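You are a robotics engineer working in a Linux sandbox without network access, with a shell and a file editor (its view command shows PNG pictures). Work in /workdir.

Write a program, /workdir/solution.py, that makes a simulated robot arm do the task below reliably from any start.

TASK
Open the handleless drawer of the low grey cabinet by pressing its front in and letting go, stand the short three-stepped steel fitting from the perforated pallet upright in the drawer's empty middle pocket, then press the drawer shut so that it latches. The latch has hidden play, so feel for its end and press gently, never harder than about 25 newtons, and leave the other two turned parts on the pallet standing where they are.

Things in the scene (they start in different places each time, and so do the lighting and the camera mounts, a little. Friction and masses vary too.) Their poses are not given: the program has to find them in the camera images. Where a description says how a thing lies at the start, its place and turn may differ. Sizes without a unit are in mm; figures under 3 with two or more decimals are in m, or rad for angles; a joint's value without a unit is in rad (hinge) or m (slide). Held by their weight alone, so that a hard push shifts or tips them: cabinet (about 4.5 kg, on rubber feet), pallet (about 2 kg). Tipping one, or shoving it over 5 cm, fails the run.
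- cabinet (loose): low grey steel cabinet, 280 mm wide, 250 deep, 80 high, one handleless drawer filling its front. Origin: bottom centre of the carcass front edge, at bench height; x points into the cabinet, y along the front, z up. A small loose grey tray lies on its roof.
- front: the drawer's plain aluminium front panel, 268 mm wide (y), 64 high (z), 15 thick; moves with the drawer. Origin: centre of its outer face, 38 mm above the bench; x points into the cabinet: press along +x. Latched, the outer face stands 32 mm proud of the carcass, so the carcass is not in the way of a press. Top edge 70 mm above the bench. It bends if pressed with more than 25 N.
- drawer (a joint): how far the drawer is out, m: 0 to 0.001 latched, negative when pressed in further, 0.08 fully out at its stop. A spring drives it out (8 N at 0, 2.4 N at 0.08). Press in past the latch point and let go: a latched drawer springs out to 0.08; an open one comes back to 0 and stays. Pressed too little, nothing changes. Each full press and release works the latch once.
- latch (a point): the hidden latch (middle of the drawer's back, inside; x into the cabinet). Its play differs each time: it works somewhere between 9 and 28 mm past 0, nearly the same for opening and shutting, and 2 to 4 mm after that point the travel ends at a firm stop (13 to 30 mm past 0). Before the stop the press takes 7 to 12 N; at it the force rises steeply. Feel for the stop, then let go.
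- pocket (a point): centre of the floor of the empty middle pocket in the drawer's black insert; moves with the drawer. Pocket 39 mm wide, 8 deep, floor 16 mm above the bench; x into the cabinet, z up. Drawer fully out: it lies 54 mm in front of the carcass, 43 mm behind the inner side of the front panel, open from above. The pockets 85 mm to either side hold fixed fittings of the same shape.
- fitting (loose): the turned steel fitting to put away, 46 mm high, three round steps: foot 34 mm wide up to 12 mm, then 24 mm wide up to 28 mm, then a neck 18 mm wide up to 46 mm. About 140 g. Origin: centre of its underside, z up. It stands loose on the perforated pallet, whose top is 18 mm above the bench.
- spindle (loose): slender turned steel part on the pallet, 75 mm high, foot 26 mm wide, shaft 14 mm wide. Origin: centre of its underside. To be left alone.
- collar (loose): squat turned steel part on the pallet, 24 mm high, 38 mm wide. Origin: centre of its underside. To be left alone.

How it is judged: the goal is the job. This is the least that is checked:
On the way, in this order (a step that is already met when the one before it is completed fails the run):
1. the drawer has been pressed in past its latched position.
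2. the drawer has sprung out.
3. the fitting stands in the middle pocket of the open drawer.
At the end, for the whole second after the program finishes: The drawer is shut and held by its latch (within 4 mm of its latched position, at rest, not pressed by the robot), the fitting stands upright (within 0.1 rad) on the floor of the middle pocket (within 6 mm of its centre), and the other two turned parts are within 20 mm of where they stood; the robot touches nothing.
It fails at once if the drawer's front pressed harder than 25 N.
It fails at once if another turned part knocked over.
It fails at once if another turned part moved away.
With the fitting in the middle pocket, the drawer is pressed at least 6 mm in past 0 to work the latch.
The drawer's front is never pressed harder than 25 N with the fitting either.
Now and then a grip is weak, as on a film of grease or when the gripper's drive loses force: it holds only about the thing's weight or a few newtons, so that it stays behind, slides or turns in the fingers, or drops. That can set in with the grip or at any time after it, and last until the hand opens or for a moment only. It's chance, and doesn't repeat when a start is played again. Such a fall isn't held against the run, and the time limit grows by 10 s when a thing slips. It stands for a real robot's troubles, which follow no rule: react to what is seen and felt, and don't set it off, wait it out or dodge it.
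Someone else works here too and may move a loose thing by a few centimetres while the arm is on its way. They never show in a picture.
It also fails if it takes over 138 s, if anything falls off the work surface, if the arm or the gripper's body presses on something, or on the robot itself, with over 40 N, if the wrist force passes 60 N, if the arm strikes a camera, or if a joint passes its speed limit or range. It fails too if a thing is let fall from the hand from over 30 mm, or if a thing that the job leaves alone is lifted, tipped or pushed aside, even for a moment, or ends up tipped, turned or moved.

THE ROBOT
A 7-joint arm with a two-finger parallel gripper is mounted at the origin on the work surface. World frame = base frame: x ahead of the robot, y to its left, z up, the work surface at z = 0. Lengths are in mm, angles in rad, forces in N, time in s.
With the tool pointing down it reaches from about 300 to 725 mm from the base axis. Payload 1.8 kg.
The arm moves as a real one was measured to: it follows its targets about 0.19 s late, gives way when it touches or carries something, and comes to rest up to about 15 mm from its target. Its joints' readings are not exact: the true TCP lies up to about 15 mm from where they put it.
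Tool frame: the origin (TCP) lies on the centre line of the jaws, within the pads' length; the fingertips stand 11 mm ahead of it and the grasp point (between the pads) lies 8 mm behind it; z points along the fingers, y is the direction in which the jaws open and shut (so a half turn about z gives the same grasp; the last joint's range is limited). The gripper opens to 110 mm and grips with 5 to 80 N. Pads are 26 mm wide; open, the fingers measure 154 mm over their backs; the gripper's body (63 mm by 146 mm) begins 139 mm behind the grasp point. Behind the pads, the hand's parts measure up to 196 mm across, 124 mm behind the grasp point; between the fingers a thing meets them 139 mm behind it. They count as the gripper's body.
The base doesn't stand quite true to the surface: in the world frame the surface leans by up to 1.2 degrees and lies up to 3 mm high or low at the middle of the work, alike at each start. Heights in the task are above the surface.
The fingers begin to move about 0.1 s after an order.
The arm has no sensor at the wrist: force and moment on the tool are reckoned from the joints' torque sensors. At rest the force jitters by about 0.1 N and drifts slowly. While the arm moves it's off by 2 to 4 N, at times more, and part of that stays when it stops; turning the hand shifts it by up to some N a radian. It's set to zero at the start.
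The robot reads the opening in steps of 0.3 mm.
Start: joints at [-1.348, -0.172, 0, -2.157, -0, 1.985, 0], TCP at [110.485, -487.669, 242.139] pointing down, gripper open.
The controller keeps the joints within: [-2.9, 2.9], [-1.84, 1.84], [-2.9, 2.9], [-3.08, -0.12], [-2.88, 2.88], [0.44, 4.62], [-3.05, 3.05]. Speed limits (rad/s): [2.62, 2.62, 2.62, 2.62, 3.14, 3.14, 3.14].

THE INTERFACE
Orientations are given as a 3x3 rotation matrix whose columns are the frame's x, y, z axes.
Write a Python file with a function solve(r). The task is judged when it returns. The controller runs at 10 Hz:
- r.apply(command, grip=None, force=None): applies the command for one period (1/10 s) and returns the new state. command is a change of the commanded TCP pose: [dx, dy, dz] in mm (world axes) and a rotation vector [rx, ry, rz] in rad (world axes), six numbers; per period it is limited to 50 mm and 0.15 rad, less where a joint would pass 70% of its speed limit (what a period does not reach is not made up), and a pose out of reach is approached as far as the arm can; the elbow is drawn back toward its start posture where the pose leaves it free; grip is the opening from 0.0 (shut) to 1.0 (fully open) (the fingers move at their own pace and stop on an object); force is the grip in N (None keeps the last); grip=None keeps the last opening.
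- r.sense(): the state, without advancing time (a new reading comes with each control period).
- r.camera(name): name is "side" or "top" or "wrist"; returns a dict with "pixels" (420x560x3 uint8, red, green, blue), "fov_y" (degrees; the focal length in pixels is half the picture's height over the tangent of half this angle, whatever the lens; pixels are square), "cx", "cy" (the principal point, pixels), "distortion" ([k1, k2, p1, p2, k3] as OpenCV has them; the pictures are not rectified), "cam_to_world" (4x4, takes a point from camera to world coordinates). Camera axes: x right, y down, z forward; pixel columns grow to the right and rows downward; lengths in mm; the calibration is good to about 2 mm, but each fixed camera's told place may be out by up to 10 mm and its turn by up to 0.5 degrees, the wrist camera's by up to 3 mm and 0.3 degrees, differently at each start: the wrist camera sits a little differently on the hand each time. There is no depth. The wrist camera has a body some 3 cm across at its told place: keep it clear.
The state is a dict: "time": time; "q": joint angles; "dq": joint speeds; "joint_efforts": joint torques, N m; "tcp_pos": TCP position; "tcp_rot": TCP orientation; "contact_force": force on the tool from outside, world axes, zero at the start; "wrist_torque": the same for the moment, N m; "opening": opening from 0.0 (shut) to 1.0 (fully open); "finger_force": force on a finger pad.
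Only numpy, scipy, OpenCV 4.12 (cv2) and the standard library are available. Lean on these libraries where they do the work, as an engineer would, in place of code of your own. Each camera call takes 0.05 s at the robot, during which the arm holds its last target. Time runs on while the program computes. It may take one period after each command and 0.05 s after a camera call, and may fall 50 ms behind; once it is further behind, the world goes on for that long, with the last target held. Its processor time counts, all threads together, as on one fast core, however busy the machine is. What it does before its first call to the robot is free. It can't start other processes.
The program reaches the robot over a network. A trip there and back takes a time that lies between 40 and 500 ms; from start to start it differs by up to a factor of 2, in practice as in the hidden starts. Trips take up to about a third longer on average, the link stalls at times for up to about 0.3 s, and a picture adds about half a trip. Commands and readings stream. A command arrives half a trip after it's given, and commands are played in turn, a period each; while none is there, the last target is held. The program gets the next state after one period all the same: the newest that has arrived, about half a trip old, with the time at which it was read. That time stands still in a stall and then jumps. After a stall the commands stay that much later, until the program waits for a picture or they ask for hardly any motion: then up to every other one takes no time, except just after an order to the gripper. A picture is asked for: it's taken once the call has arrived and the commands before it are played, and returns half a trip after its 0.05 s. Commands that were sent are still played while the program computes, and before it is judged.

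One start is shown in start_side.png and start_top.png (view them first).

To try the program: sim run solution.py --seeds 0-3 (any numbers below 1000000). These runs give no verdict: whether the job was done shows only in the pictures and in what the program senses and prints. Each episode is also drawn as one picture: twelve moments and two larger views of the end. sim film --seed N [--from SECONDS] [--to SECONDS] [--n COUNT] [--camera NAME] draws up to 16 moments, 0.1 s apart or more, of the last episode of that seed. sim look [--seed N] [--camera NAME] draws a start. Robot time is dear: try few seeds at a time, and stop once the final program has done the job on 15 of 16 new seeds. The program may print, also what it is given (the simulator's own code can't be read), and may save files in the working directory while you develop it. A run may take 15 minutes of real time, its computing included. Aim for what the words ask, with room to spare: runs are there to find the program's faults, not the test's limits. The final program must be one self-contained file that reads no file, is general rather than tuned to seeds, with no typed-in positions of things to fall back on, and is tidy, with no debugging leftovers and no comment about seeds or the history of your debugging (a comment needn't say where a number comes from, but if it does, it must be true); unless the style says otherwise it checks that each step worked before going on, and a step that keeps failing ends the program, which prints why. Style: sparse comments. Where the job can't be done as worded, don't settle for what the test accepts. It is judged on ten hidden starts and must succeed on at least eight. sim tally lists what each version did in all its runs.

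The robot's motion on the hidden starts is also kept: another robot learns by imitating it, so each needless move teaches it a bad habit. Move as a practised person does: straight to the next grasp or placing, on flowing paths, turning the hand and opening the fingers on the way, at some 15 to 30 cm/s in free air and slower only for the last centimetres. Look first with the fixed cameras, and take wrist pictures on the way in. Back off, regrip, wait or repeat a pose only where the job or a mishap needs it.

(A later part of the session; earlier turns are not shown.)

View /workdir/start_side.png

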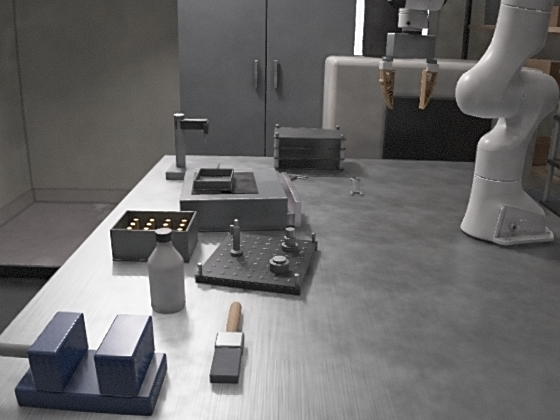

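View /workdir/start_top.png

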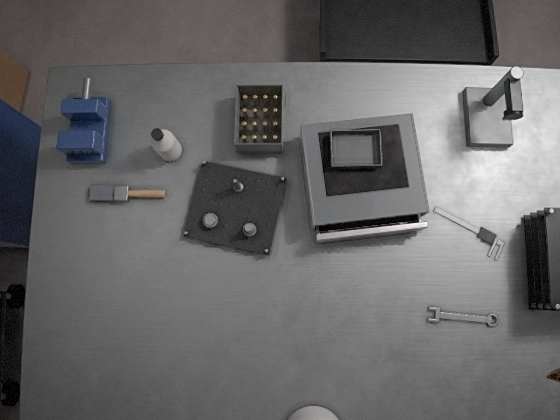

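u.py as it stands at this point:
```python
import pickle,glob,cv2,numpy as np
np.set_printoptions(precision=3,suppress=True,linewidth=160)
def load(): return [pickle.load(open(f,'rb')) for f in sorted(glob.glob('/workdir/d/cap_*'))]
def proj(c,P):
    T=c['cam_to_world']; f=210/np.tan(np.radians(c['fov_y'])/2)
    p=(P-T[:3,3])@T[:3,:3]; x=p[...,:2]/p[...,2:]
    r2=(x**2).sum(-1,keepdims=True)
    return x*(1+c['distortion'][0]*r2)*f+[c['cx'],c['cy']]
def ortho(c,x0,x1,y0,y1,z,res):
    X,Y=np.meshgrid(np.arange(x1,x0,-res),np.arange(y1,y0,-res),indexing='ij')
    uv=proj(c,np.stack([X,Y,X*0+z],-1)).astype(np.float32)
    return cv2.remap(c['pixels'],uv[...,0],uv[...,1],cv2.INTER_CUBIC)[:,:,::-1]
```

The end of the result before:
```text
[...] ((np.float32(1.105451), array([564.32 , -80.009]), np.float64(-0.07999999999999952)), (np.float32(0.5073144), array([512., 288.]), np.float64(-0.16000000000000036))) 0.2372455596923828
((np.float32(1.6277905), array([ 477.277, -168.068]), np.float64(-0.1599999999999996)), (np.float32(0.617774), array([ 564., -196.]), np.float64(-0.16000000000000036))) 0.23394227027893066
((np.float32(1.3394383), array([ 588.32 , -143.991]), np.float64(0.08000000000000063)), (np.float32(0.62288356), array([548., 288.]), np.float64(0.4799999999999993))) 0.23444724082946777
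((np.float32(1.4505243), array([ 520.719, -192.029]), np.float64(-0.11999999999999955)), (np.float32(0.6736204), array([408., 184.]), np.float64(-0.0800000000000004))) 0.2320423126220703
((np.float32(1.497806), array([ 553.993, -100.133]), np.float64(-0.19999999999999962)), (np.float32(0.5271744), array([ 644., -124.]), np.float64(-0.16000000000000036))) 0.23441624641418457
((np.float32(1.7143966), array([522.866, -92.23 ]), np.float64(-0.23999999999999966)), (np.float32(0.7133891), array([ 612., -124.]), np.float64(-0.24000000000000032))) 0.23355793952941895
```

```bash
cd /workdir; sed '/^if __name__/,$d' v0.py > e1.py; cat >> e1.py <<'E'
import pickle
def down(y): return np.array([[np.cos(y),np.sin(y),0],[np.sin(y),-np.cos(y),0],[0,0,-1.]])
class A:
    def __init__(s,r):
        s.r=r; s.s=r.sense(); s.p=s.s['tcp_pos'].copy(); s.R=s.s['tcp_rot'].copy(); s.log=[]; s.pics=[]; s.tag=''
    def step(s,p,R=None,**k):
        R=s.R if R is None else R
        s.s=s.r.apply(np.r_[p-s.p,Rot.from_matrix(R@s.R.T).as_rotvec()],**k); s.p=p.copy(); s.R=R
        s.log.append((s.tag,s.p.copy(),R,s.s))
    def go(s,p,yaw,v=220,**k):
        p=np.array(p,float);p0=s.p.copy();R0=s.R;w=Rot.from_matrix(down(yaw)@R0.T).as_rotvec()
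        n=int(max(np.linalg.norm(p-p0)/v*15,np.linalg.norm(w)*15,4))
        for i in range(1,n+1):
            u=i/n;u=u*u*(3-2*u)
            s.step(p0+(p-p0)*u,Rot.from_rotvec(w*u).as_matrix()@R0,**k)
    def wait(s,n,**k):
        for i in range(n): s.step(s.p,**k)
    def pic(s,n='wrist'):
        c=s.r.camera(n); s.pics.append((s.tag,n,c,s.r.sense())); return c
def solve(r):
    a=A(r); c=a.pic('top')
    (_,o,yaw),_=coarse(c)
    res=4.;img=plan(c,200,900,40,600,18,res)
    _,i,_=search(img,pal,44,res,np.arange(-.8,.81,.08)); pl=np.array([200,40])+np.array(i)*res
    ex=np.array([np.cos(yaw),np.sin(yaw),0]); o=np.r_[o,0]; Z=np.array([0,0,1.])
    a.tag='go'; a.go(o-80*ex+150*Z,yaw,grip=0.0); a.pic(); a.wait(6); a.pic()
    a.tag='dn'; a.go(o-80*ex+52*Z,yaw); a.wait(6); a.pic(); a.pic('side')
    f0=a.s['contact_force']@ex; a.tag='press'
    for i in range(130):
        a.step(a.p+ex*.9)
        if f0-a.s['contact_force']@ex>16.5: break
    a.tag='hold';a.wait(10); a.pic()
    a.tag='back'; a.go(o-150*ex+52*Z,yaw,v=100); a.wait(4); a.pic()
    a.tag='up'; a.go(o-150*ex+150*Z,yaw); a.pic(); a.pic('top')
    a.tag='pocket';a.go(o-54*ex+150*Z,yaw,grip=.22); a.wait(6); a.pic()
    a.go(o-54*ex+95*Z,yaw); a.wait(6); a.pic()
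    a.go(o-54*ex+160*Z,yaw)
    a.tag='pallet';a.go(np.r_[pl,180],yaw,grip=.6); a.pic();a.wait(6); a.pic()
    a.go(np.r_[pl,125],yaw); a.wait(6); a.pic()
    pickle.dump((a.log,a.pics,o,yaw),open('/workdir/d/e1_%d.pkl'%time.time_ns(),'wb'))
E
sim run e1.py --seeds 1; python -c "
from u import *
log,pics,o,yaw=pickle.load(open(sorted(glob.glob('d/e1_*'))[-1],'rb'))
ex=np.array([np.cos(yaw),np.sin(yaw),0])
for t,p,R,s in log: print(t,'%.2f'%s['time'],np.round(p-o,1),np.round(s['tcp_pos']-p,1),np.round(s['contact_force'],1),round(s['opening']*110,1),np.round(cv2.Rodrigues(s['tcp_rot']@R.T)[0].ravel(),3))
ims=[c['pixels'][:,:,::-1] for _,_,c,_ in pics[1:]]
while len(ims)%3: ims.append(ims[0]*0)
cv2.imwrite('d/a.png',np.vstack([np.hstack(ims[i:i+3]) for i in range(0,len(ims),3)]))
"
```

View /workdir/d/a.png

```text
seed 1: ran (37.09 s, 0.13 s of it while the program computed)
  peaks (forces smoothed over 0.04 s; joint_speed as a share of its limit): {'wrist_N': 17.54, 'joint_speed': 0.21}
seed 1 drawn, picture: /workdir/pics/film_13_1.png
1 run
go 0.53 [-393.  -263.1  242.3] [-1.2 -0.9  0.4] [-0.1  0.1  0.1] 109.9 [ 0.    -0.    -0.006]
go 0.62 [-389.6 -260.3  241.3] [-4.6 -3.7  1.4] [-0.   0.1  0. ] 109.9 [-0.    -0.    -0.021]
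go 0.72 [-384.1 -255.9  239.6] [-10.1  -8.1   3. ] [-0.1  0.1 -0. ] 109.9 [-0.    -0.    -0.047]
go 0.82 [-376.7 -249.9  237.5] [-17.4 -14.1   5.1] [-0.2  0.1  0. ] 95.9 [-0.    -0.    -0.081]
go 0.93 [-367.6 -242.6  234.8] [-25.9 -21.3   7.8] [-0.9  0.7  0.4] 57.9 [-0.     0.    -0.122]
go 1.02 [-357.  -234.   231.7] [-34.  -28.7  10.3] [-1.6 -0.1  1.4] 16.9 [ 0.001  0.001 -0.164]
go 1.12 [-345.  -224.3  228.1] [-40.8 -35.3  11.8] [0.7 0.2 0.3] 2.1 [ 0.005  0.003 -0.2  ]
go 1.23 [-331.7 -213.6  224.2] [-46.7 -41.   12.5] [-0.9  0.2  2. ] 0.5 [ 0.011  0.007 -0.23 ]
go 1.32 [-317.5 -202.1  220.1] [-52.1 -45.8  13.1] [ 0.  -0.   1.5] 0.5 [ 0.016  0.012 -0.258]
go 1.43 [-302.4 -189.8  215.6] [-57.  -50.5  14.3] [-0.   0.7  0.1] 0.5 [ 0.018  0.015 -0.283]
go 1.52 [-286.6 -177.1  211. ] [-61.4 -54.5  15.6] [0.7 0.4 0.4] 0.5 [ 0.017  0.019 -0.303]
go 1.62 [-270.3 -163.9  206.2] [-65.  -57.7  16.9] [0.5 0.7 0.5] 0.5 [ 0.015  0.022 -0.319]
go 1.73 [-253.6 -150.4  201.3] [-68.  -60.   17.9] [0.6 0.9 0.3] 0.5 [ 0.013  0.026 -0.331]
go 1.82 [-236.8 -136.8  196.3] [-70.1 -61.6  18.6] [-0.7  1.   0.4] 0.5 [ 0.01   0.028 -0.34 ]
go 1.93 [-220.  -123.2  191.3] [-71.  -62.3  19.1] [1.7 2.1 1.4] 0.5 [ 0.008  0.029 -0.346]
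go 2.02 [-203.3 -109.7  186.4] [-71.3 -62.4  19.2] [2.  2.1 0.1] 0.5 [ 0.006  0.029 -0.348]
go 2.12 [-187.   -96.5  181.6] [-70.9 -61.8  19.2] [0.4 1.2 0.2] 0.5 [ 0.005  0.029 -0.348]
go 2.23 [-171.2  -83.8  177. ] [-69.8 -60.6  18.9] [2.3 3.5 0.8] 0.5 [ 0.003  0.029 -0.343]
go 2.33 [-156.1  -71.5  172.6] [-68.3 -58.8  18.6] [ 0.4  2.6 -0.5] 0.5 [ 0.001  0.028 -0.336]
go 2.42 [-141.8  -60.   168.4] [-66.4 -56.1  18.6] [0.8 3.2 0.7] 0.5 [-0.001  0.026 -0.325]
go 2.52 [-128.6  -49.3  164.5] [-64.3 -52.6  19.1] [ 0.8  3.5 -0. ] 0.5 [-0.005  0.024 -0.31 ]
go 2.62 [-116.6  -39.6  160.9] [-61.6 -48.8  19.6] [1.2 4.7 0.4] 0.5 [-0.009  0.022 -0.292]
go 2.73 [-105.9  -31.   157.8] [-57.9 -44.6  19.4] [ 0.3  4.4 -1.1] 0.5 [-0.012  0.02  -0.271]
go 2.83 [-96.9 -23.7 155.1] [-53.3 -40.   18. ] [1.5 4.4 0.3] 0.5 [-0.014  0.018 -0.246]
go 2.92 [-89.5 -17.7 153. ] [-48.4 -34.5  15.3] [ 0.7  4.2 -0.7] 0.5 [-0.014  0.017 -0.218]
go 3.02 [-84.  -13.3 151.3] [-42.9 -28.   11.7] [2.4 5.2 1.8] 0.5 [-0.014  0.016 -0.186]
go 3.12 [-80.6 -10.5 150.3] [-36.7 -20.9   8.2] [ 1.8  5.7 -0.6] 0.5 [-0.012  0.015 -0.152]
go 3.23 [-79.4  -9.6 150. ] [-29.  -13.5   5.2] [1.6 5.8 0.3] 0.5 [-0.01   0.014 -0.113]
go 3.73 [-79.4  -9.6 150. ] [-6.4  4.3 -1.2] [ 1.6  6.5 -1.5] 0.5 [-0.001  0.011 -0.017]
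go 3.83 [-79.4  -9.6 150. ] [-6.3  3.9 -1.3] [ 1.1  7.2 -2. ] 0.5 [-0.     0.011 -0.016]
go 3.93 [-79.4  -9.6 150. ] [-6.3  3.6 -1.2] [ 1.3  7.3 -1.2] 0.5 [-0.001  0.011 -0.015]
go 4.03 [-79.4  -9.6 150. ] [-6.3  3.4 -1.1] [ 0.9  7.5 -1.4] 0.5 [-0.     0.01  -0.015]
go 4.13 [-79.4  -9.6 150. ] [-6.4  3.3 -1. ] [ 1.1  7.4 -1.6] 0.5 [ 0.     0.01  -0.016]
go 4.23 [-79.4  -9.6 150. ] [-6.2  3.4 -0.9] [ 1.   7.2 -1.8] 0.5 [ 0.001  0.009 -0.016]
dn 4.75 [-79.4  -9.6 142.7] [-5.7  4.3  6.5] [ 0.1  6.8 -1.8] 0.5 [ 0.004  0.007 -0.015]
dn 4.85 [-79.4  -9.6 124.6] [-5.7  4.4 24.6] [ 0.2  6.7 -1.6] 0.5 [ 0.004  0.007 -0.015]
dn 4.95 [-79.4  -9.6 101. ] [-5.7  4.4 48.2] [ 0.2  6.6 -1.6] 0.5 [ 0.004  0.007 -0.015]
dn 5.05 [-79.4  -9.6  77.4] [-5.4  4.3 71.5] [-0.1  7.  -0.7] 0.5 [ 0.004  0.007 -0.015]
dn 5.15 [-79.4  -9.6  59.3] [-3.5  3.8 86.9] [0.9 7.6 2.6] 0.5 [ 0.005  0.004 -0.015]
dn 5.25 [-79.4  -9.6  52. ] [-0.4  2.9 84.4] [1.2 7.5 3.1] 0.5 [ 0.005 -0.003 -0.014]
dn 5.35 [-79.4  -9.6  52. ] [ 1.4  2.9 65.7] [1.7 4.6 2.7] 0.5 [ 0.007 -0.008 -0.014]
dn 5.45 [-79.4  -9.6  52. ] [ 0.9  3.4 41.8] [0.8 4.7 1.5] 0.5 [ 0.011 -0.007 -0.011]
dn 5.55 [-79.4  -9.6  52. ] [-0.8  4.3 18.9] [ 2.1  6.2 -0.7] 0.5 [ 0.016 -0.002 -0.008]
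dn 5.65 [-79.4  -9.6  52. ] [-2.1  5.3  3.1] [ 0.2  6.  -1.6] 0.5 [ 0.022  0.004 -0.006]
dn 5.75 [-79.4  -9.6  52. ] [-2.3  5.7 -3.7] [1.4 5.4 1. ] 0.5 [ 0.025  0.007 -0.006]
dn 5.85 [-79.4  -9.6  52. ] [-1.9  5.8 -4.5] [0.9 4.9 2. ] 0.5 [ 0.025  0.006 -0.006]
press 6.77 [-78.5  -9.5  52. ] [-2.1  5.5 -4.4] [-0.2  5.9  1.4] 0.5 [ 0.023  0.005 -0.004]
press 6.87 [-77.6  -9.4  52. ] [-3.   5.4 -4.4] [-0.2  5.9  1.4] 0.5 [ 0.023  0.005 -0.004]
press 6.97 [-76.7  -9.3  52. ] [-3.9  5.3 -4.4] [-0.1  5.9  1.4] 0.5 [ 0.023  0.005 -0.004]
press 7.07 [-75.9  -9.1  52. ] [-4.7  5.2 -4.4] [-0.2  5.7  1.4] 0.5 [ 0.023  0.005 -0.004]
press 7.17 [-75.  -9.  52.] [-5.5  5.2 -4.4] [-0.5  5.7  1.1] 0.5 [ 0.023  0.005 -0.004]
press 7.27 [-74.1  -8.9  52. ] [-6.   5.4 -4.3] [-0.7  5.3  1. ] 0.5 [ 0.022  0.005 -0.003]
press 7.37 [-73.2  -8.8  52. ] [-6.2  5.4 -3.9] [-0.6  5.1  1.4] 0.5 [ 0.022  0.004 -0.002]
press 7.47 [-72.3  -8.7  52. ] [-6.2  5.5 -3.5] [-1.4  5.4  0.6] 0.5 [ 0.021  0.003 -0.001]
press 7.57 [-71.4  -8.6  52. ] [-6.3  5.4 -3.1] [-1.3  5.7  0.8] 0.5 [0.02  0.002 0.   ]
press 7.67 [-70.5  -8.5  52. ] [-6.4  5.3 -2.6] [-0.3  5.5  0.4] 0.5 [0.019 0.001 0.001]
press 7.77 [-69.6  -8.4  52. ] [-6.6  5.2 -2.2] [0.2 5.7 1.3] 0.5 [0.019 0.    0.002]
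press 7.87 [-68.7  -8.3  52. ] [-6.7  5.2 -1.8] [0.4 5.6 0.7] 0.5 [ 0.018 -0.     0.003]
press 7.97 [-67.8  -8.2  52. ] [-6.8  5.1 -1.4] [1.  4.7 0.9] 0.5 [ 0.017 -0.001  0.004]
press 8.07 [-66.9  -8.1  52. ] [-6.9  5.  -1. ] [0.6 5.3 1.2] 0.5 [ 0.017 -0.002  0.005]
press 8.17 [-66.  -8.  52.] [-7.1  5.  -0.6] [1.2 5.6 1.3] 0.5 [ 0.016 -0.003  0.006]
press 8.27 [-65.1  -7.9  52. ] [-7.2  5.  -0.1] [0.3 5.9 0.9] 0.5 [ 0.015 -0.004  0.007]
press 8.37 [-64.2  -7.7  52. ] [-7.3  4.9  0.3] [0.2 5.  1.3] 0.5 [ 0.015 -0.005  0.007]
press 8.47 [-63.3  -7.6  52. ] [-7.3  4.9  0.5] [-0.1  5.6  0.9] 0.5 [ 0.014 -0.005  0.008]
press 8.57 [-62.4  -7.5  52. ] [-7.3  4.9  0.6] [-0.1  5.5  1.1] 0.5 [ 0.014 -0.006  0.008]
press 8.67 [-61.6  -7.4  52. ] [-7.2  4.9  0.6] [-0.4  5.6  1.1] 0.5 [ 0.014 -0.006  0.008]
press 8.77 [-60.7  -7.3  52. ] [-7.2  4.9  0.5] [-0.   6.3  0.8] 0.5 [ 0.014 -0.007  0.008]
press 8.87 [-59.8  -7.2  52. ] [-7.1  4.8  0.5] [-0.7  6.1  1.6] 0.5 [ 0.014 -0.007  0.008]
press 8.97 [-58.9  -7.1  52. ] [-7.   4.8  0.4] [-0.9  6.1  0.7] 0.5 [ 0.013 -0.007  0.008]
press 9.07 [-58.  -7.  52.] [-6.9  4.7  0.4] [-0.1  5.9  0.6] 0.5 [ 0.013 -0.008  0.008]
press 9.17 [-57.1  -6.9  52. ] [-6.8  4.6  0.3] [-0.   5.   1.1] 0.5 [ 0.013 -0.008  0.008]
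press 9.27 [-56.2  -6.8  52. ] [-6.7  4.6  0.3] [-0.2  5.9  0.6] 0.5 [ 0.013 -0.008  0.008]
press 9.37 [-55.3  -6.7  52. ] [-6.6  4.5  0.3] [-0.2  6.1  0.9] 0.5 [ 0.013 -0.009  0.008]
press 9.47 [-54.4  -6.6  52. ] [-6.5  4.5  0.3] [0.2 5.7 0.5] 0.5 [ 0.012 -0.009  0.008]
press 9.57 [-53.5  -6.5  52. ] [-6.4  4.4  0.2] [0.3 5.9 0.9] 0.5 [ 0.012 -0.01   0.008]
press 9.67 [-52.6  -6.3  52. ] [-6.3  4.4  0.2] [0.6 6.1 1.2] 0.5 [ 0.012 -0.01   0.008]
press 9.77 [-51.7  -6.2  52. ] [-6.2  4.3  0.1] [-0.3  6.4  1.8] 0.5 [ 0.012 -0.01   0.008]
press 9.87 [-50.8  -6.1  52. ] [-6.1  4.3  0.1] [-0.7  5.9  0.9] 0.5 [ 0.012 -0.011  0.008]
press 9.97 [-49.9  -6.   52. ] [-6.   4.2  0.1] [-1.   5.6  0.1] 0.5 [ 0.011 -0.011  0.008]
press 10.07 [-49.   -5.9  52. ] [-5.9  4.1  0.1] [-0.5  5.6  0.4] 0.5 [ 0.011 -0.012  0.008]
press 10.17 [-48.2  -5.8  52. ] [-5.8  4.1  0.1] [0.2 5.4 1. ] 0.5 [ 0.011 -0.012  0.008]
press 10.27 [-47.3  -5.7  52. ] [-5.7  4.  -0. ] [0.4 5.1 0.3] 0.5 [ 0.011 -0.012  0.008]
press 10.37 [-46.4  -5.6  52. ] [-5.6  4.  -0. ] [0.6 5.2 0.5] 0.5 [ 0.01  -0.013  0.008]
press 10.47 [-45.5  -5.5  52. ] [-5.5  3.9 -0.1] [0.9 5.8 0.9] 0.5 [ 0.01  -0.013  0.008]
press 10.57 [-44.6  -5.4  52. ] [-5.4  3.9 -0.1] [0.7 6.3 0.6] 0.5 [ 0.01  -0.014  0.008]
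press 10.67 [-43.7  -5.3  52. ] [-5.3  3.8 -0.1] [1.  6.1 0.3] 0.5 [ 0.01  -0.014  0.008]
press 10.77 [-42.8  -5.2  52. ] [-5.2  3.7 -0.2] [1.  5.5 0.2] 0.5 [ 0.01  -0.014  0.009]
press 10.87 [-41.9  -5.1  52. ] [-5.1  3.7 -0.2] [1.8 6.1 0.7] 0.5 [ 0.009 -0.015  0.009]
press 10.97 [-41.   -4.9  52. ] [-5.   3.6 -0.2] [1.6 6.2 0.1] 0.5 [ 0.009 -0.015  0.009]
press 11.07 [-40.1  -4.8  52. ] [-4.9  3.6 -0.2] [ 2.   6.5 -0.1] 0.5 [ 0.009 -0.016  0.009]
press 11.17 [-39.2  -4.7  52. ] [-4.7  3.5 -0.3] [ 1.8  6.  -0. ] 0.5 [ 0.009 -0.016  0.009]
press 11.27 [-38.3  -4.6  52. ] [-4.6  3.4 -0.3] [ 1.1  5.4 -0.6] 0.5 [ 0.008 -0.017  0.009]
press 11.37 [-37.4  -4.5  52. ] [-4.5  3.4 -0.3] [ 1.7  5.5 -0.2] 0.5 [ 0.008 -0.017  0.009]
press 11.47 [-36.5  -4.4  52. ] [-4.4  3.3 -0.4] [1.7 5.1 0.1] 0.5 [ 0.008 -0.017  0.009]
press 11.57 [-35.6  -4.3  52. ] [-4.3  3.3 -0.4] [ 1.9  5.3 -0.1] 0.5 [ 0.008 -0.018  0.009]
press 11.67 [-34.7  -4.2  52. ] [-4.3  3.2 -0.4] [0.3 4.6 0.4] 0.5 [ 0.008 -0.018  0.009]
press 11.77 [-33.9  -4.1  52. ] [-5.2  3.1 -0.7] [ 0.5  5.2 -0.3] 0.5 [ 0.008 -0.017  0.008]
press 11.87 [-33.  -4.  52.] [-6.1  3.  -0.8] [-0.1  4.5 -0.1] 0.5 [ 0.009 -0.016  0.008]
press 11.97 [-32.1  -3.9  52. ] [-6.9  2.9 -0.8] [-0.2  4.3  0.1] 0.5 [ 0.009 -0.015  0.007]
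press 12.07 [-31.2  -3.8  52. ] [-7.8  2.8 -0.8] [-0.5  4.   0.4] 0.5 [ 0.01  -0.013  0.007]
press 12.17 [-30.3  -3.7  52. ] [-8.6  2.7 -0.7] [-0.8  4.   0.3] 0.5 [ 0.01  -0.012  0.006]
press 12.27 [-29.4  -3.5  52. ] [-9.5  2.6 -0.7] [-1.3  4.1  0.7] 0.5 [ 0.011 -0.011  0.006]
press 12.37 [-28.5  -3.4  52. ] [-10.3   2.5  -0.7] [-1.8  3.9  1. ] 0.5 [ 0.011 -0.01   0.005]
press 12.47 [-27.6  -3.3  52. ] [-11.1   2.4  -0.7] [-2.2  3.9  1.7] 0.5 [ 0.012 -0.009  0.005]
press 12.57 [-26.7  -3.2  52. ] [-11.9   2.4  -0.6] [-2.6  4.1  2.1] 0.5 [ 0.012 -0.007  0.004]
press 12.67 [-25.8  -3.1  52. ] [-12.7   2.3  -0.6] [-3.1  4.4  2.6] 0.5 [ 0.013 -0.006  0.004]
press 12.77 [-24.9  -3.   52. ] [-13.5   2.2  -0.6] [-3.9  4.4  2.7] 0.5 [ 0.013 -0.005  0.003]
press 12.87 [-24.   -2.9  52. ] [-14.3   2.1  -0.6] [-4.   4.4  2.6] 0.5 [ 0.014 -0.004  0.003]
press 12.97 [-23.1  -2.8  52. ] [-15.1   2.   -0.5] [-4.1  4.3  2.7] 0.5 [ 0.014 -0.003  0.002]
press 13.07 [-22.2  -2.7  52. ] [-16.    1.9  -0.5] [-4.4  4.   3. ] 0.5 [ 0.015 -0.001  0.002]
press 13.17 [-21.3  -2.6  52. ] [-16.7   1.8  -0.5] [-4.9  3.8  3.1] 0.5 [ 0.015 -0.     0.002]
press 13.27 [-20.5  -2.5  52. ] [-17.6   1.7  -0.5] [-5.1  4.1  3.3] 0.5 [0.015 0.001 0.001]
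press 13.37 [-19.6  -2.4  52. ] [-18.4   1.6  -0.4] [-5.2  4.   3.5] 0.5 [0.015 0.002 0.001]
press 13.47 [-18.7  -2.3  52. ] [-19.2   1.5  -0.4] [-5.4  4.2  3.9] 0.5 [0.016 0.004 0.001]
press 13.57 [-17.8  -2.1  52. ] [-20.    1.4  -0.4] [-5.6  4.2  4. ] 0.5 [0.016 0.005 0.001]
press 13.67 [-16.9  -2.   52. ] [-20.7   1.3  -0.4] [-5.7  4.2  3.9] 0.5 [0.016 0.006 0.001]
press 13.77 [-16.   -1.9  52. ] [-21.2   1.2  -0.4] [-5.7  4.6  3. ] 0.5 [0.016 0.007 0.001]
press 13.87 [-15.1  -1.8  52. ] [-21.5   1.1  -0.3] [-5.9  5.   2.8] 0.5 [0.016 0.008 0.   ]
press 13.97 [-14.2  -1.7  52. ] [-21.8   1.1  -0.3] [-6.5  5.2  2.6] 0.5 [0.016 0.008 0.   ]
press 14.07 [-13.3  -1.6  52. ] [-22.    1.1  -0.3] [-6.5  5.   2.9] 0.5 [0.016 0.008 0.   ]
press 14.17 [-12.4  -1.5  52. ] [-22.2   1.1  -0.3] [-6.4  5.2  3.3] 0.5 [0.016 0.009 0.   ]
press 14.27 [-11.5  -1.4  52. ] [-22.4   1.   -0.3] [-6.3  5.3  3. ] 0.5 [0.016 0.009 0.   ]
press 14.37 [-10.6  -1.3  52. ] [-22.5   1.   -0.3] [-7.2  5.1  3. ] 0.5 [0.016 0.009 0.   ]
press 14.47 [-9.7 -1.2 52. ] [-22.7   0.9  -0.3] [-7.4  5.1  2.5] 0.5 [0.017 0.01  0.   ]
press 14.57 [-8.8 -1.1 52. ] [-22.9   0.9  -0.3] [-7.4  5.2  2.5] 0.5 [0.017 0.01  0.   ]
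press 14.67 [-7.9 -1.  52. ] [-23.1   0.9  -0.2] [-7.4  5.5  2.7] 0.5 [0.017 0.01  0.   ]
press 14.77 [-7.  -0.8 52. ] [-23.3   0.8  -0.2] [-7.4  5.2  2.8] 0.5 [0.017 0.011 0.   ]
press 14.87 [-6.2 -0.7 52. ] [-23.5   0.8  -0.2] [-7.4  5.7  2.7] 0.5 [0.017 0.011 0.   ]
press 14.97 [-5.3 -0.6 52. ] [-23.7   0.7  -0.2] [-7.8  5.5  3.2] 0.5 [0.017 0.011 0.   ]
press 15.07 [-4.4 -0.5 52. ] [-23.8   0.7  -0.2] [-7.8  4.9  3. ] 0.5 [0.017 0.012 0.   ]
press 15.17 [-3.5 -0.4 52. ] [-24.    0.6  -0.2] [-8.1  4.2  3.4] 0.5 [ 0.017  0.012 -0.   ]
press 15.27 [-2.6 -0.3 52. ] [-24.2   0.6  -0.1] [-8.   4.7  2.6] 0.5 [0.017 0.012 0.   ]
press 15.37 [-1.7 -0.2 52. ] [-24.4   0.6  -0.1] [-7.7  4.3  3.1] 0.5 [ 0.017  0.013 -0.   ]
press 15.47 [-0.8 -0.1 52. ] [-24.5   0.5  -0.1] [-7.7  3.9  2.8] 0.5 [ 0.017  0.013 -0.   ]
press 15.57 [ 0.1  0.  52. ] [-24.7   0.5  -0.1] [-7.8  4.1  2.5] 0.5 [ 0.017  0.013 -0.   ]
press 15.67 [ 1.   0.1 52. ] [-24.9   0.5  -0.1] [-8.2  3.8  2.6] 0.5 [ 0.017  0.014 -0.   ]
press 15.77 [ 1.9  0.2 52. ] [-25.1   0.4  -0. ] [-8.7  4.5  2.4] 0.5 [ 0.017  0.014 -0.   ]
press 15.87 [ 2.8  0.3 52. ] [-25.3   0.4  -0. ] [-9.3  4.1  2.4] 0.5 [ 0.017  0.014 -0.   ]
press 15.97 [ 3.7  0.4 52. ] [-25.8   0.3  -0. ] [-10.1   4.3   2.6] 0.5 [ 0.017  0.015 -0.   ]
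press 16.07 [ 4.6  0.6 52. ] [-26.6   0.2  -0. ] [-10.6   4.1   2.9] 0.5 [ 0.018  0.017 -0.   ]
press 16.17 [ 5.5  0.7 52. ] [-27.4   0.1   0. ] [-10.6   3.9   3.1] 0.5 [ 0.018  0.018 -0.001]
press 16.27 [ 6.4  0.8 52. ] [-28.1  -0.    0. ] [-11.2   4.1   3.2] 0.5 [ 0.018  0.019 -0.001]
press 16.37 [ 7.2  0.9 52. ] [-28.8  -0.1   0.1] [-11.2   3.7   3.5] 0.5 [ 0.018  0.02  -0.001]
press 16.47 [ 8.1  1.  52. ] [-29.3  -0.2   0.1] [-11.2   3.7   3.5] 0.5 [ 0.018  0.021 -0.001]
press 16.57 [ 9.   1.1 52. ] [-29.6  -0.2   0.1] [-11.3   3.8   3.5] 0.5 [ 0.018  0.022 -0.001]
press 16.67 [ 9.9  1.2 52. ] [-29.8  -0.2   0.1] [-11.7   4.2   4.3] 0.5 [ 0.018  0.022 -0.001]
press 16.77 [10.8  1.3 52. ] [-29.9  -0.3   0.1] [-11.4   3.9   4.2] 0.5 [ 0.018  0.022 -0.001]
press 16.87 [11.7  1.4 52. ] [-30.1  -0.3   0.1] [-11.2   4.4   4.3] 0.5 [ 0.018  0.023 -0.001]
press 16.97 [12.6  1.5 52. ] [-30.2  -0.4   0.1] [-11.6   3.8   4.3] 0.5 [ 0.018  0.023 -0.001]
press 17.07 [13.5  1.6 52. ] [-30.4  -0.4   0.2] [-11.3   3.8   4.5] 0.5 [ 0.018  0.023 -0.001]
press 17.17 [14.4  1.7 52. ] [-30.5  -0.4   0.2] [-11.4   4.5   5. ] 0.5 [ 0.018  0.024 -0.001]
press 17.27 [15.3  1.8 52. ] [-30.7  -0.5   0.2] [-11.4   4.6   4.8] 0.5 [ 0.018  0.024 -0.001]
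press 17.37 [16.2  2.  52. ] [-30.8  -0.5   0.2] [-10.5   4.5   4.1] 0.5 [ 0.018  0.024 -0.001]
press 17.47 [17.1  2.1 52. ] [-31.   -0.5   0.2] [-10.5   4.5   4.6] 0.5 [ 0.018  0.025 -0.001]
press 17.57 [18.   2.2 52. ] [-31.2  -0.6   0.2] [-10.8   4.4   4.4] 0.5 [ 0.018  0.025 -0.001]
press 17.67 [18.9  2.3 52. ] [-31.3  -0.6   0.2] [-10.8   4.6   4.2] 0.5 [ 0.018  0.025 -0.001]
press 17.77 [19.8  2.4 52. ] [-31.4  -0.6   0.3] [-10.7   5.4   4.2] 0.5 [ 0.018  0.025 -0.001]
press 17.87 [20.7  2.5 52. ] [-31.2  -0.6   0.3] [-9.8  5.6  4.7] 0.5 [ 0.018  0.025 -0.001]
press 17.97 [21.5  2.6 52. ] [-31.2  -0.7   0.3] [-10.7   5.3   4.5] 0.5 [ 0.018  0.025 -0.001]
press 18.07 [22.4  2.7 52. ] [-31.6  -0.7   0.3] [-11.    5.3   4.6] 0.5 [ 0.018  0.026 -0.001]
press 18.17 [23.3  2.8 52. ] [-31.9  -0.8   0.3] [-10.9   4.6   5. ] 0.5 [ 0.019  0.027 -0.001]
press 18.27 [24.2  2.9 52. ] [-32.2  -0.8   0.3] [-10.7   3.9   5. ] 0.5 [ 0.019  0.027 -0.001]
press 18.37 [25.1  3.  52. ] [-32.8  -0.9   0.4] [-11.3   3.8   5.5] 0.5 [ 0.019  0.028 -0.001]
press 18.47 [26.   3.1 52. ] [-33.7  -1.    0.4] [-11.8   3.6   5.6] 0.5 [ 0.019  0.03  -0.001]
press 18.57 [26.9  3.2 52. ] [-34.5  -1.1   0.4] [-12.1   3.6   5.6] 0.5 [ 0.019  0.031 -0.002]
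press 18.67 [27.8  3.4 52. ] [-35.4  -1.2   0.4] [-12.    3.5   5.7] 0.5 [ 0.019  0.033 -0.002]
press 18.77 [28.7  3.5 52. ] [-36.2  -1.3   0.4] [-12.2   3.4   5.6] 0.5 [ 0.02   0.035 -0.002]
press 18.87 [29.6  3.6 52. ] [-37.1  -1.5   0.5] [-12.5   3.1   5.7] 0.5 [ 0.02   0.036 -0.002]
press 18.97 [30.5  3.7 52. ] [-37.9  -1.6   0.5] [-12.7   2.7   5.9] 0.5 [ 0.02   0.038 -0.002]
press 19.07 [31.4  3.8 52. ] [-38.8  -1.7   0.5] [-13.1   2.4   5.9] 0.5 [ 0.02   0.039 -0.002]
press 19.17 [32.3  3.9 52. ] [-39.7  -1.8   0.6] [-13.4   2.3   6.2] 0.5 [ 0.02   0.041 -0.002]
press 19.27 [33.2  4.  52. ] [-40.5  -1.9   0.6] [-13.5   2.3   6.2] 0.5 [ 0.02   0.042 -0.002]
press 19.37 [34.1  4.1 52. ] [-41.4  -2.    0.6] [-13.3   2.4   6.1] 0.5 [ 0.021  0.044 -0.002]
press 19.47 [34.9  4.2 52. ] [-42.2  -2.1   0.6] [-13.7   2.    6.2] 0.5 [ 0.021  0.046 -0.003]
press 19.57 [35.8  4.3 52. ] [-43.1  -2.2   0.6] [-14.    2.    6.6] 0.5 [ 0.021  0.047 -0.003]
press 19.67 [36.7  4.4 52. ] [-44.   -2.3   0.7] [-14.6   2.1   6.5] 0.5 [ 0.021  0.049 -0.003]
hold 19.77 [36.7  4.4 52. ] [-44.   -2.3   0.7] [-15.1   1.8   6.2] 0.5 [ 0.021  0.051 -0.003]
hold 19.87 [36.7  4.4 52. ] [-43.9  -2.4   0.7] [-15.3   1.4   6.2] 0.5 [ 0.021  0.052 -0.003]
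hold 19.97 [36.7  4.4 52. ] [-43.9  -2.3   0.7] [-15.6   1.5   6.4] 0.5 [ 0.021  0.054 -0.003]
hold 20.07 [36.7  4.4 52. ] [-43.9  -2.3   0.8] [-16.    1.4   6.4] 0.5 [ 0.022  0.055 -0.003]
hold 20.17 [36.7  4.4 52. ] [-43.9  -2.4   0.8] [-15.9   1.6   6.3] 0.5 [ 0.022  0.056 -0.003]
hold 20.27 [36.7  4.4 52. ] [-43.9  -2.4   0.8] [-15.9   1.6   6.3] 0.5 [ 0.022  0.057 -0.003]
hold 20.37 [36.7  4.4 52. ] [-43.9  -2.4   0.8] [-15.9   1.6   6.3] 0.5 [ 0.022  0.057 -0.003]
hold 20.47 [36.7  4.4 52. ] [-43.9  -2.4   0.8] [-15.9   1.5   6.2] 0.5 [ 0.022  0.057 -0.003]
hold 20.57 [36.7  4.4 52. ] [-44.   -2.4   0.8] [-15.8   1.5   6.3] 0.5 [ 0.022  0.057 -0.003]
hold 20.67 [36.7  4.4 52. ] [-44.   -2.4   0.8] [-15.8   1.4   6.3] 0.5 [ 0.022  0.057 -0.003]
back 21.18 [36.   4.3 52. ] [-43.2  -2.3   0.8] [-15.8   1.3   6.3] 0.5 [ 0.021  0.057 -0.003]
back 21.27 [34.   4.1 52. ] [-41.2  -2.    0.8] [-15.8   1.4   6.4] 0.5 [ 0.021  0.057 -0.003]
back 21.38 [30.8  3.7 52. ] [-38.   -1.7   0.8] [-15.8   1.3   6.3] 0.5 [ 0.021  0.057 -0.003]
back 21.48 [26.4  3.2 52. ] [-33.7  -1.2   0.8] [-15.8   1.5   6.4] 0.5 [ 0.021  0.057 -0.003]
back 21.57 [21.1  2.5 52. ] [-28.3  -0.5   0.8] [-15.5   1.8   6.4] 0.5 [ 0.021  0.057 -0.003]
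back 21.68 [14.8  1.8 52. ] [-22.1   0.2   0.8] [-15.2   2.2   6.3] 0.5 [ 0.021  0.057 -0.003]
back 21.77 [ 7.7  0.9 52. ] [-15.    1.    0.8] [-14.3   2.9   5.9] 0.5 [ 0.021  0.057 -0.003]
back 21.88 [-0.1 -0.  52. ] [-7.6  1.9  0.6] [-12.1   3.    5.3] 0.5 [ 0.022  0.057 -0.003]
back 21.98 [-8.5 -1.  52. ] [0.1 2.9 0.1] [-9.9  2.7  3.2] 0.5 [ 0.022  0.058 -0.004]
back 22.07 [-17.4  -2.1  52. ] [ 8.4  3.7 -0.9] [-7.1  3.9  3.8] 0.5 [ 0.021  0.058 -0.005]
back 22.18 [-26.7  -3.2  52. ] [15.5  4.3 -3.3] [-6.5  5.1  3.4] 0.5 [ 0.021  0.057 -0.007]
back 22.27 [-36.3  -4.4  52. ] [20.9  4.7 -5.8] [-4.5  4.6  4.4] 0.5 [ 0.02   0.057 -0.011]
back 22.38 [-46.2  -5.6  52. ] [24.9  5.2 -7.3] [-4.4  5.8  3.6] 0.5 [ 0.018  0.056 -0.016]
back 22.48 [-56.1  -6.8  52. ] [28.1  5.6 -7.8] [-3.3  6.2  2.5] 0.5 [ 0.017  0.055 -0.018]
back 22.57 [-66.  -8.  52.] [30.4  6.1 -7.9] [-3.7  7.6  2.8] 0.5 [ 0.017  0.053 -0.018]
back 22.68 [-75.9  -9.1  52. ] [32.1  6.4 -8.1] [-3.2  7.7  1.7] 0.5 [ 0.016  0.051 -0.017]
back 22.77 [-85.5 -10.3  52. ] [33.4  6.8 -8.3] [-0.7  6.8  2.3] 0.5 [ 0.016  0.049 -0.016]
back 22.88 [-94.8 -11.4  52. ] [34.   7.  -8.5] [-1.   8.1  2.1] 0.5 [ 0.016  0.048 -0.016]
back 22.98 [-103.7  -12.5   52. ] [34.1  7.1 -8.7] [-1.7  7.2  1. ] 0.5 [ 0.016  0.046 -0.015]
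back 23.07 [-112.1  -13.5   52. ] [33.8  7.  -8.9] [-1.7  8.8  1.3] 0.5 [ 0.016  0.044 -0.015]
back 23.18 [-119.9  -14.5   52. ] [33.1  6.9 -9.1] [ 0.2  7.4 -0.2] 0.5 [ 0.016  0.042 -0.014]
back 23.27 [-127.   -15.3   52. ] [32.   6.6 -9.1] [0.9 7.1 0.3] 0.5 [ 0.015  0.039 -0.014]
back 23.38 [-133.3  -16.1   52. ] [30.6  6.  -9. ] [ 1.   5.7 -0.5] 0.5 [ 0.015  0.037 -0.014]
back 23.48 [-138.6  -16.7   52. ] [28.7  5.2 -8.7] [1.6 7.6 0.4] 0.5 [ 0.015  0.034 -0.014]
back 23.57 [-143.   -17.2   52. ] [26.4  4.3 -8.1] [ 1.7  7.8 -0.5] 0.5 [ 0.014  0.03  -0.015]
back 23.68 [-146.2  -17.6   52. ] [24.6  3.1 -7. ] [ 3.3  6.3 -0.6] 0.5 [ 0.012  0.025 -0.014]
back 23.77 [-148.2  -17.9   52. ] [21.7  2.3 -5.9] [ 3.2  6.1 -0.5] 0.5 [ 0.011  0.021 -0.014]
back 23.88 [-148.9  -18.    52. ] [17.3  2.  -5.3] [ 2.8  5.4 -0.4] 0.5 [ 0.011  0.02  -0.014]
back 23.98 [-148.9  -18.    52. ] [12.6  1.9 -5.1] [ 3.1  6.9 -0.6] 0.5 [ 0.012  0.019 -0.014]
back 24.07 [-148.9  -18.    52. ] [ 8.7  1.8 -4.9] [ 2.2  5.1 -1.5] 0.5 [ 0.012  0.018 -0.015]
back 24.18 [-148.9  -18.    52. ] [ 6.1  1.9 -4.7] [1.5 6.2 0.7] 0.5 [ 0.013  0.018 -0.015]
back 24.27 [-148.9  -18.    52. ] [ 4.6  2.  -4.5] [1.8 6.2 0.4] 0.5 [ 0.013  0.017 -0.015]
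up 24.78 [-148.9  -18.    59.3] [  3.7   1.5 -11.4] [ 1.8  6.9 -0. ] 0.5 [ 0.012  0.016 -0.015]
up 24.88 [-148.9  -18.    77.4] [  3.7   1.5 -29.6] [1.8 6.7 0. ] 0.5 [ 0.012  0.016 -0.015]
up 24.98 [-148.9  -18.   101. ] [  3.7   1.5 -53.2] [ 1.8  6.7 -0. ] 0.5 [ 0.012  0.016 -0.015]
up 25.08 [-148.9  -18.   124.6] [  3.9   1.4 -76.4] [ 2.   7.2 -0.6] 0.5 [ 0.012  0.015 -0.015]
up 25.18 [-148.9  -18.   142.7] [  5.4   0.4 -91.4] [ 1.8  6.7 -0.3] 0.5 [ 0.009  0.01  -0.015]
up 25.28 [-148.9  -18.   150. ] [  5.6   0.6 -89.7] [ 2.   7.  -2.2] 0.5 [ 0.008  0.007 -0.015]
pocket 26.21 [-141.9  -17.1  150. ] [ 0.1  0.6 -0.6] [ 2.5  6.2 -0.8] 0.5 [ 0.004 -0.015 -0.014]
pocket 26.31 [-124.2  -15.   150. ] [-17.5  -1.5  -0.6] [ 2.5  6.1 -0.8] 0.5 [ 0.004 -0.015 -0.014]
pocket 26.41 [-101.3  -12.2  150. ] [-40.5  -4.3  -0.6] [ 2.5  6.1 -0.8] 0.5 [ 0.004 -0.015 -0.014]
pocket 26.51 [-78.3  -9.4 150. ] [-63.2  -6.7  -0.6] [ 2.   5.8 -1.1] 13.8 [ 0.004 -0.015 -0.013]
pocket 26.61 [-60.7  -7.3 150. ] [-79.   -7.2  -0.7] [ 0.8  5.7 -0.4] 22.9 [ 0.002 -0.014 -0.007]
pocket 26.71 [-53.6  -6.5 150. ] [-78.5  -6.5   0.2] [-1.1  6.5  0.1] 24.2 [-0.002 -0.013  0.004]
pocket 26.81 [-53.6  -6.5 150. ] [-63.5  -5.3   2.3] [-0.4  5.3  0.4] 24.2 [-0.01  -0.014  0.009]
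pocket 26.91 [-53.6  -6.5 150. ] [-42.9  -3.4   4.2] [-0.1  5.7 -0.5] 24.2 [-0.015 -0.017  0.013]
pocket 27.01 [-53.6  -6.5 150. ] [-22.5  -1.    4.1] [ 1.5  7.  -0.8] 24.2 [-0.018 -0.019  0.016]
pocket 27.11 [-53.6  -6.5 150. ] [-8.4  0.5  1.7] [2.6 4.8 0.2] 24.2 [-0.017 -0.018  0.018]
pocket 27.21 [-53.6  -6.5 150. ] [-2.4  0.1 -1.6] [ 1.7  5.3 -0.6] 24.2 [-0.014 -0.014  0.018]
pocket 27.31 [-53.6  -6.5 150. ] [-0.8 -0.7 -3.9] [ 0.9  6.  -1. ] 24.2 [-0.012 -0.011  0.018]
pocket 27.82 [-53.6  -6.5 141.4] [-0.2 -1.   5. ] [ 0.5  6.2 -0.5] 24.2 [-0.011 -0.009  0.018]
pocket 27.92 [-53.6  -6.5 122.5] [-0.3 -1.  23.8] [ 0.5  6.4 -0.6] 24.2 [-0.011 -0.009  0.018]
pocket 28.02 [-53.6  -6.5 103.6] [-0.3 -1.  42.8] [ 0.6  6.4 -0.5] 24.2 [-0.011 -0.009  0.018]
pocket 28.12 [-53.6  -6.5  95. ] [-0.3 -0.9 51.1] [ 0.7  6.5 -0.1] 24.2 [-0.011 -0.008  0.018]
pocket 28.22 [-53.6  -6.5  95. ] [-1.2 -0.4 48.2] [2.3 6.4 0.3] 24.2 [-0.008 -0.004  0.018]
pocket 28.32 [-53.6  -6.5  95. ] [-1.5 -0.2 38.9] [2.2 6.  2.2] 24.2 [-0.005  0.001  0.017]
pocket 28.42 [-53.6  -6.5  95. ] [-1.4 -0.  23.3] [0.4 4.5 0.8] 24.2 [-0.003  0.003  0.017]
pocket 28.52 [-53.6  -6.5  95. ] [-2.5  0.7  7.9] [ 1.8  6.7 -0.6] 24.2 [0.002 0.009 0.017]
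pocket 28.62 [-53.6  -6.5  95. ] [-3.3  1.  -1. ] [ 2.3  6.  -1. ] 24.2 [0.005 0.015 0.017]
pocket 28.72 [-53.6  -6.5  95. ] [-3.3  0.8 -3.5] [ 1.6  6.4 -1. ] 24.2 [0.006 0.016 0.016]
pocket 29.23 [-53.6  -6.5 105.2] [ -2.8   0.2 -13.5] [ 2.2  7.1 -0.9] 24.2 [0.005 0.015 0.016]
pocket 29.33 [-53.6  -6.5 127.5] [ -2.8   0.2 -35.9] [ 2.1  7.1 -0.9] 24.2 [0.005 0.015 0.016]
pocket 29.43 [-53.6  -6.5 149.8] [ -2.8   0.2 -58.2] [ 2.1  7.1 -0.9] 24.2 [0.005 0.015 0.016]
pocket 29.53 [-53.6  -6.5 160. ] [ -2.6   0.1 -68.1] [ 2.   7.  -1.5] 24.2 [0.005 0.014 0.016]
pallet 29.63 [-53.5  -5.2 160.1] [ -0.7  -2.3 -64. ] [ 1.6  5.8 -2.6] 24.2 [0.002 0.009 0.015]
pallet 29.73 [-53.1  -1.4 160.2] [  0.8  -7.3 -51.5] [ 0.6  4.8 -3.7] 24.2 [0.    0.007 0.015]
pallet 29.83 [-52.6   4.8 160.5] [  2.1 -14.8 -32. ] [ 2.2  5.9 -1.2] 24.2 [-0.002  0.004  0.015]
pallet 29.93 [-51.8  13.1 160.8] [  3.  -24.1 -13.9] [1.3 6.2 1.1] 35.9 [-0.007 -0.003  0.015]
pallet 30.03 [-50.8  23.4 161.2] [  2.2 -33.8  -4.4] [0.5 4.9 0.7] 61.3 [-0.011 -0.009  0.015]
pallet 30.13 [-49.7  35.6 161.7] [  1.1 -43.4  -2.2] [0.1 5.2 0.4] 65.5 [-0.011 -0.009  0.016]
pallet 30.23 [-48.4  49.4 162.3] [  0.9 -52.9  -3.3] [ 1.8  6.3 -0.9] 66.0 [-0.009 -0.006  0.015]
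pallet 30.33 [-47.   64.8 163. ] [  1.1 -61.7  -5.2] [0.2 5.3 0.1] 66.0 [-0.008 -0.004  0.016]
pallet 30.43 [-45.4  81.6 163.7] [  1.7 -69.3  -7.2] [ 3.3  5.7 -0.4] 66.0 [-0.007 -0.001  0.016]
pallet 30.53 [-43.7  99.6 164.4] [  2.2 -75.7  -8.6] [ 1.4  5.4 -0.1] 66.0 [-0.007  0.001  0.017]
pallet 30.63 [-42.  118.6 165.2] [  2.7 -81.2  -9.2] [ 0.5  4.5 -1. ] 66.0 [-0.008  0.002  0.018]
pallet 30.73 [-40.1 138.5 166. ] [  2.8 -86.   -9.3] [ 2.  6. -1.] 66.0 [-0.01   0.003  0.02 ]
pallet 30.83 [-38.2 159.2 166.9] [  2.8 -89.9  -9.1] [2.6 4.4 1.1] 66.0 [-0.011  0.003  0.02 ]
pallet 30.93 [-36.2 180.4 167.7] [  2.7 -92.8  -8.9] [ 1.8  4.5 -0.4] 66.0 [-0.012  0.002  0.021]
pallet 31.03 [-34.2 202.  168.6] [  2.5 -95.   -8.7] [ 0.8  3.6 -0.8] 66.0 [-0.012  0.002  0.021]
pallet 31.13 [-32.2 223.8 169.5] [  2.4 -96.5  -8.6] [ 0.5  4.8 -0.2] 66.0 [-0.011  0.001  0.022]
pallet 31.23 [-30.1 245.7 170.5] [  2.1 -97.4  -8.5] [1.7 4.3 0.4] 66.0 [-0.011  0.     0.022]
pallet 31.33 [-28.1 267.6 171.4] [  1.9 -97.6  -8.4] [ 1.   4.3 -0.5] 66.0 [-0.011 -0.001  0.022]
pallet 31.43 [-26.1 289.2 172.3] [  1.7 -97.2  -8.3] [0.9 5.1 1. ] 66.0 [-0.011 -0.002  0.022]
pallet 31.53 [-24.1 310.4 173.1] [  0.8 -96.3  -8.8] [ 0.9  4.2 -0.3] 66.0 [-0.011 -0.004  0.022]
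pallet 31.63 [-22.2 331.  174. ] [ -1.2 -94.9  -9.8] [ 2.2  5.4 -0.1] 66.0 [-0.012 -0.004  0.022]
pallet 31.73 [-20.4 350.9 174.8] [ -3.8 -93.3 -10.6] [ 1.1  4.4 -0.2] 66.0 [-0.014 -0.005  0.022]
pallet 31.83 [-18.6 369.9 175.6] [ -5.5 -91.3  -9.8] [2.2 5.2 0.4] 66.0 [-0.015 -0.009  0.022]
pallet 31.93 [-16.9 387.9 176.3] [ -6.8 -88.7  -7.7] [1.7 6.4 0.2] 66.0 [-0.016 -0.014  0.021]
pallet 32.03 [-15.4 404.7 177. ] [ -7.6 -84.9  -5.5] [ 1.9  3.9 -0.1] 66.0 [-0.015 -0.019  0.02 ]
pallet 32.13 [-13.9 420.1 177.7] [ -8.  -79.9  -4.1] [-0.1  4.2 -0.3] 66.0 [-0.012 -0.021  0.019]
pallet 32.23 [-12.6 433.9 178.3] [ -8.1 -73.8  -3.4] [2.3 4.5 0.7] 66.0 [-0.008 -0.022  0.018]
pallet 32.33 [-11.5 446.1 178.8] [ -8.2 -66.8  -3.3] [1.7 6.2 0.2] 66.0 [-0.002 -0.021  0.016]
pallet 32.43 [-10.5 456.4 179.2] [ -8.1 -58.9  -3.2] [0.8 6.  1.5] 66.0 [ 0.005 -0.019  0.014]
pallet 32.53 [ -9.8 464.7 179.5] [ -8.  -50.2  -3.1] [ 0.1  4.9 -0.4] 66.0 [ 0.011 -0.016  0.012]
pallet 32.63 [ -9.2 470.9 179.8] [ -7.8 -40.8  -2.9] [1.8 4.7 0.1] 66.0 [ 0.018 -0.013  0.011]
pallet 32.73 [ -8.8 474.7 179.9] [ -7.3 -31.4  -2.6] [0.3 4.6 1. ] 66.0 [ 0.021 -0.01   0.01 ]
pallet 32.83 [ -8.7 476.  180. ] [ -6.5 -21.4  -2.3] [ 1.9  5.4 -0.3] 66.0 [ 0.022 -0.009  0.01 ]
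pallet 33.35 [ -8.7 476.  180. ] [-2.9  2.6 -2.7] [0.3 5.  0.6] 66.0 [ 0.024 -0.003  0.009]
pallet 33.45 [ -8.7 476.  180. ] [-2.4  2.  -2.8] [0.1 5.1 0.1] 66.0 [ 0.024 -0.003  0.008]
pallet 33.55 [ -8.7 476.  180. ] [-2.2  1.6 -2.7] [-0.3  5.5  0.2] 66.0 [ 0.024 -0.003  0.007]
pallet 33.65 [ -8.7 476.  180. ] [-2.1  1.5 -2.7] [-0.4  5.3  0.1] 66.0 [ 0.024 -0.003  0.007]
pallet 33.75 [ -8.7 476.  180. ] [-2.1  1.5 -2.7] [-0.3  5.5  0. ] 66.0 [ 0.023 -0.003  0.007]
pallet 33.85 [ -8.7 476.  180. ] [-2.   1.5 -2.7] [-0.3  5.5 -0.1] 66.0 [ 0.023 -0.003  0.007]
pallet 34.36 [ -8.7 476.  171.4] [-1.9  1.4  5.8] [-0.2  5.3  0.2] 66.0 [ 0.022 -0.003  0.007]
pallet 34.46 [ -8.7 476.  152.5] [-1.9  1.4 24.7] [-0.3  5.3  0.3] 66.0 [ 0.022 -0.003  0.007]
pallet 34.56 [ -8.7 476.  133.6] [-1.9  1.4 43.6] [-0.3  5.4  0.3] 66.0 [ 0.022 -0.003  0.007]
pallet 34.66 [ -8.7 476.  125. ] [-2.   1.3 51.8] [-0.1  5.5  1. ] 66.0 [ 0.021 -0.003  0.007]
pallet 34.76 [ -8.7 476.  125. ] [-2.9  1.  48.5] [0.6 5.2 1.1] 66.0 [0.02  0.003 0.007]
pallet 34.86 [ -8.7 476.  125. ] [-3.   0.7 38.8] [2.  6.4 2.9] 66.0 [0.017 0.009 0.007]
pallet 34.96 [ -8.7 476.  125. ] [-2.6  0.8 22.7] [1.1 6.1 1.8] 66.0 [0.016 0.013 0.006]
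pallet 35.06 [ -8.7 476.  125. ] [-3.5  0.6  7.1] [ 1.8  6.9 -0.3] 66.0 [0.015 0.02  0.006]
pallet 35.16 [ -8.7 476.  125. ] [-4.2  0.7 -1.7] [1.5 6.8 0.4] 66.0 [0.013 0.026 0.006]
pallet 35.26 [ -8.7 476.  125. ] [-3.9  0.8 -3.9] [1.3 6.7 1.3] 66.0 [0.013 0.027 0.006]
```

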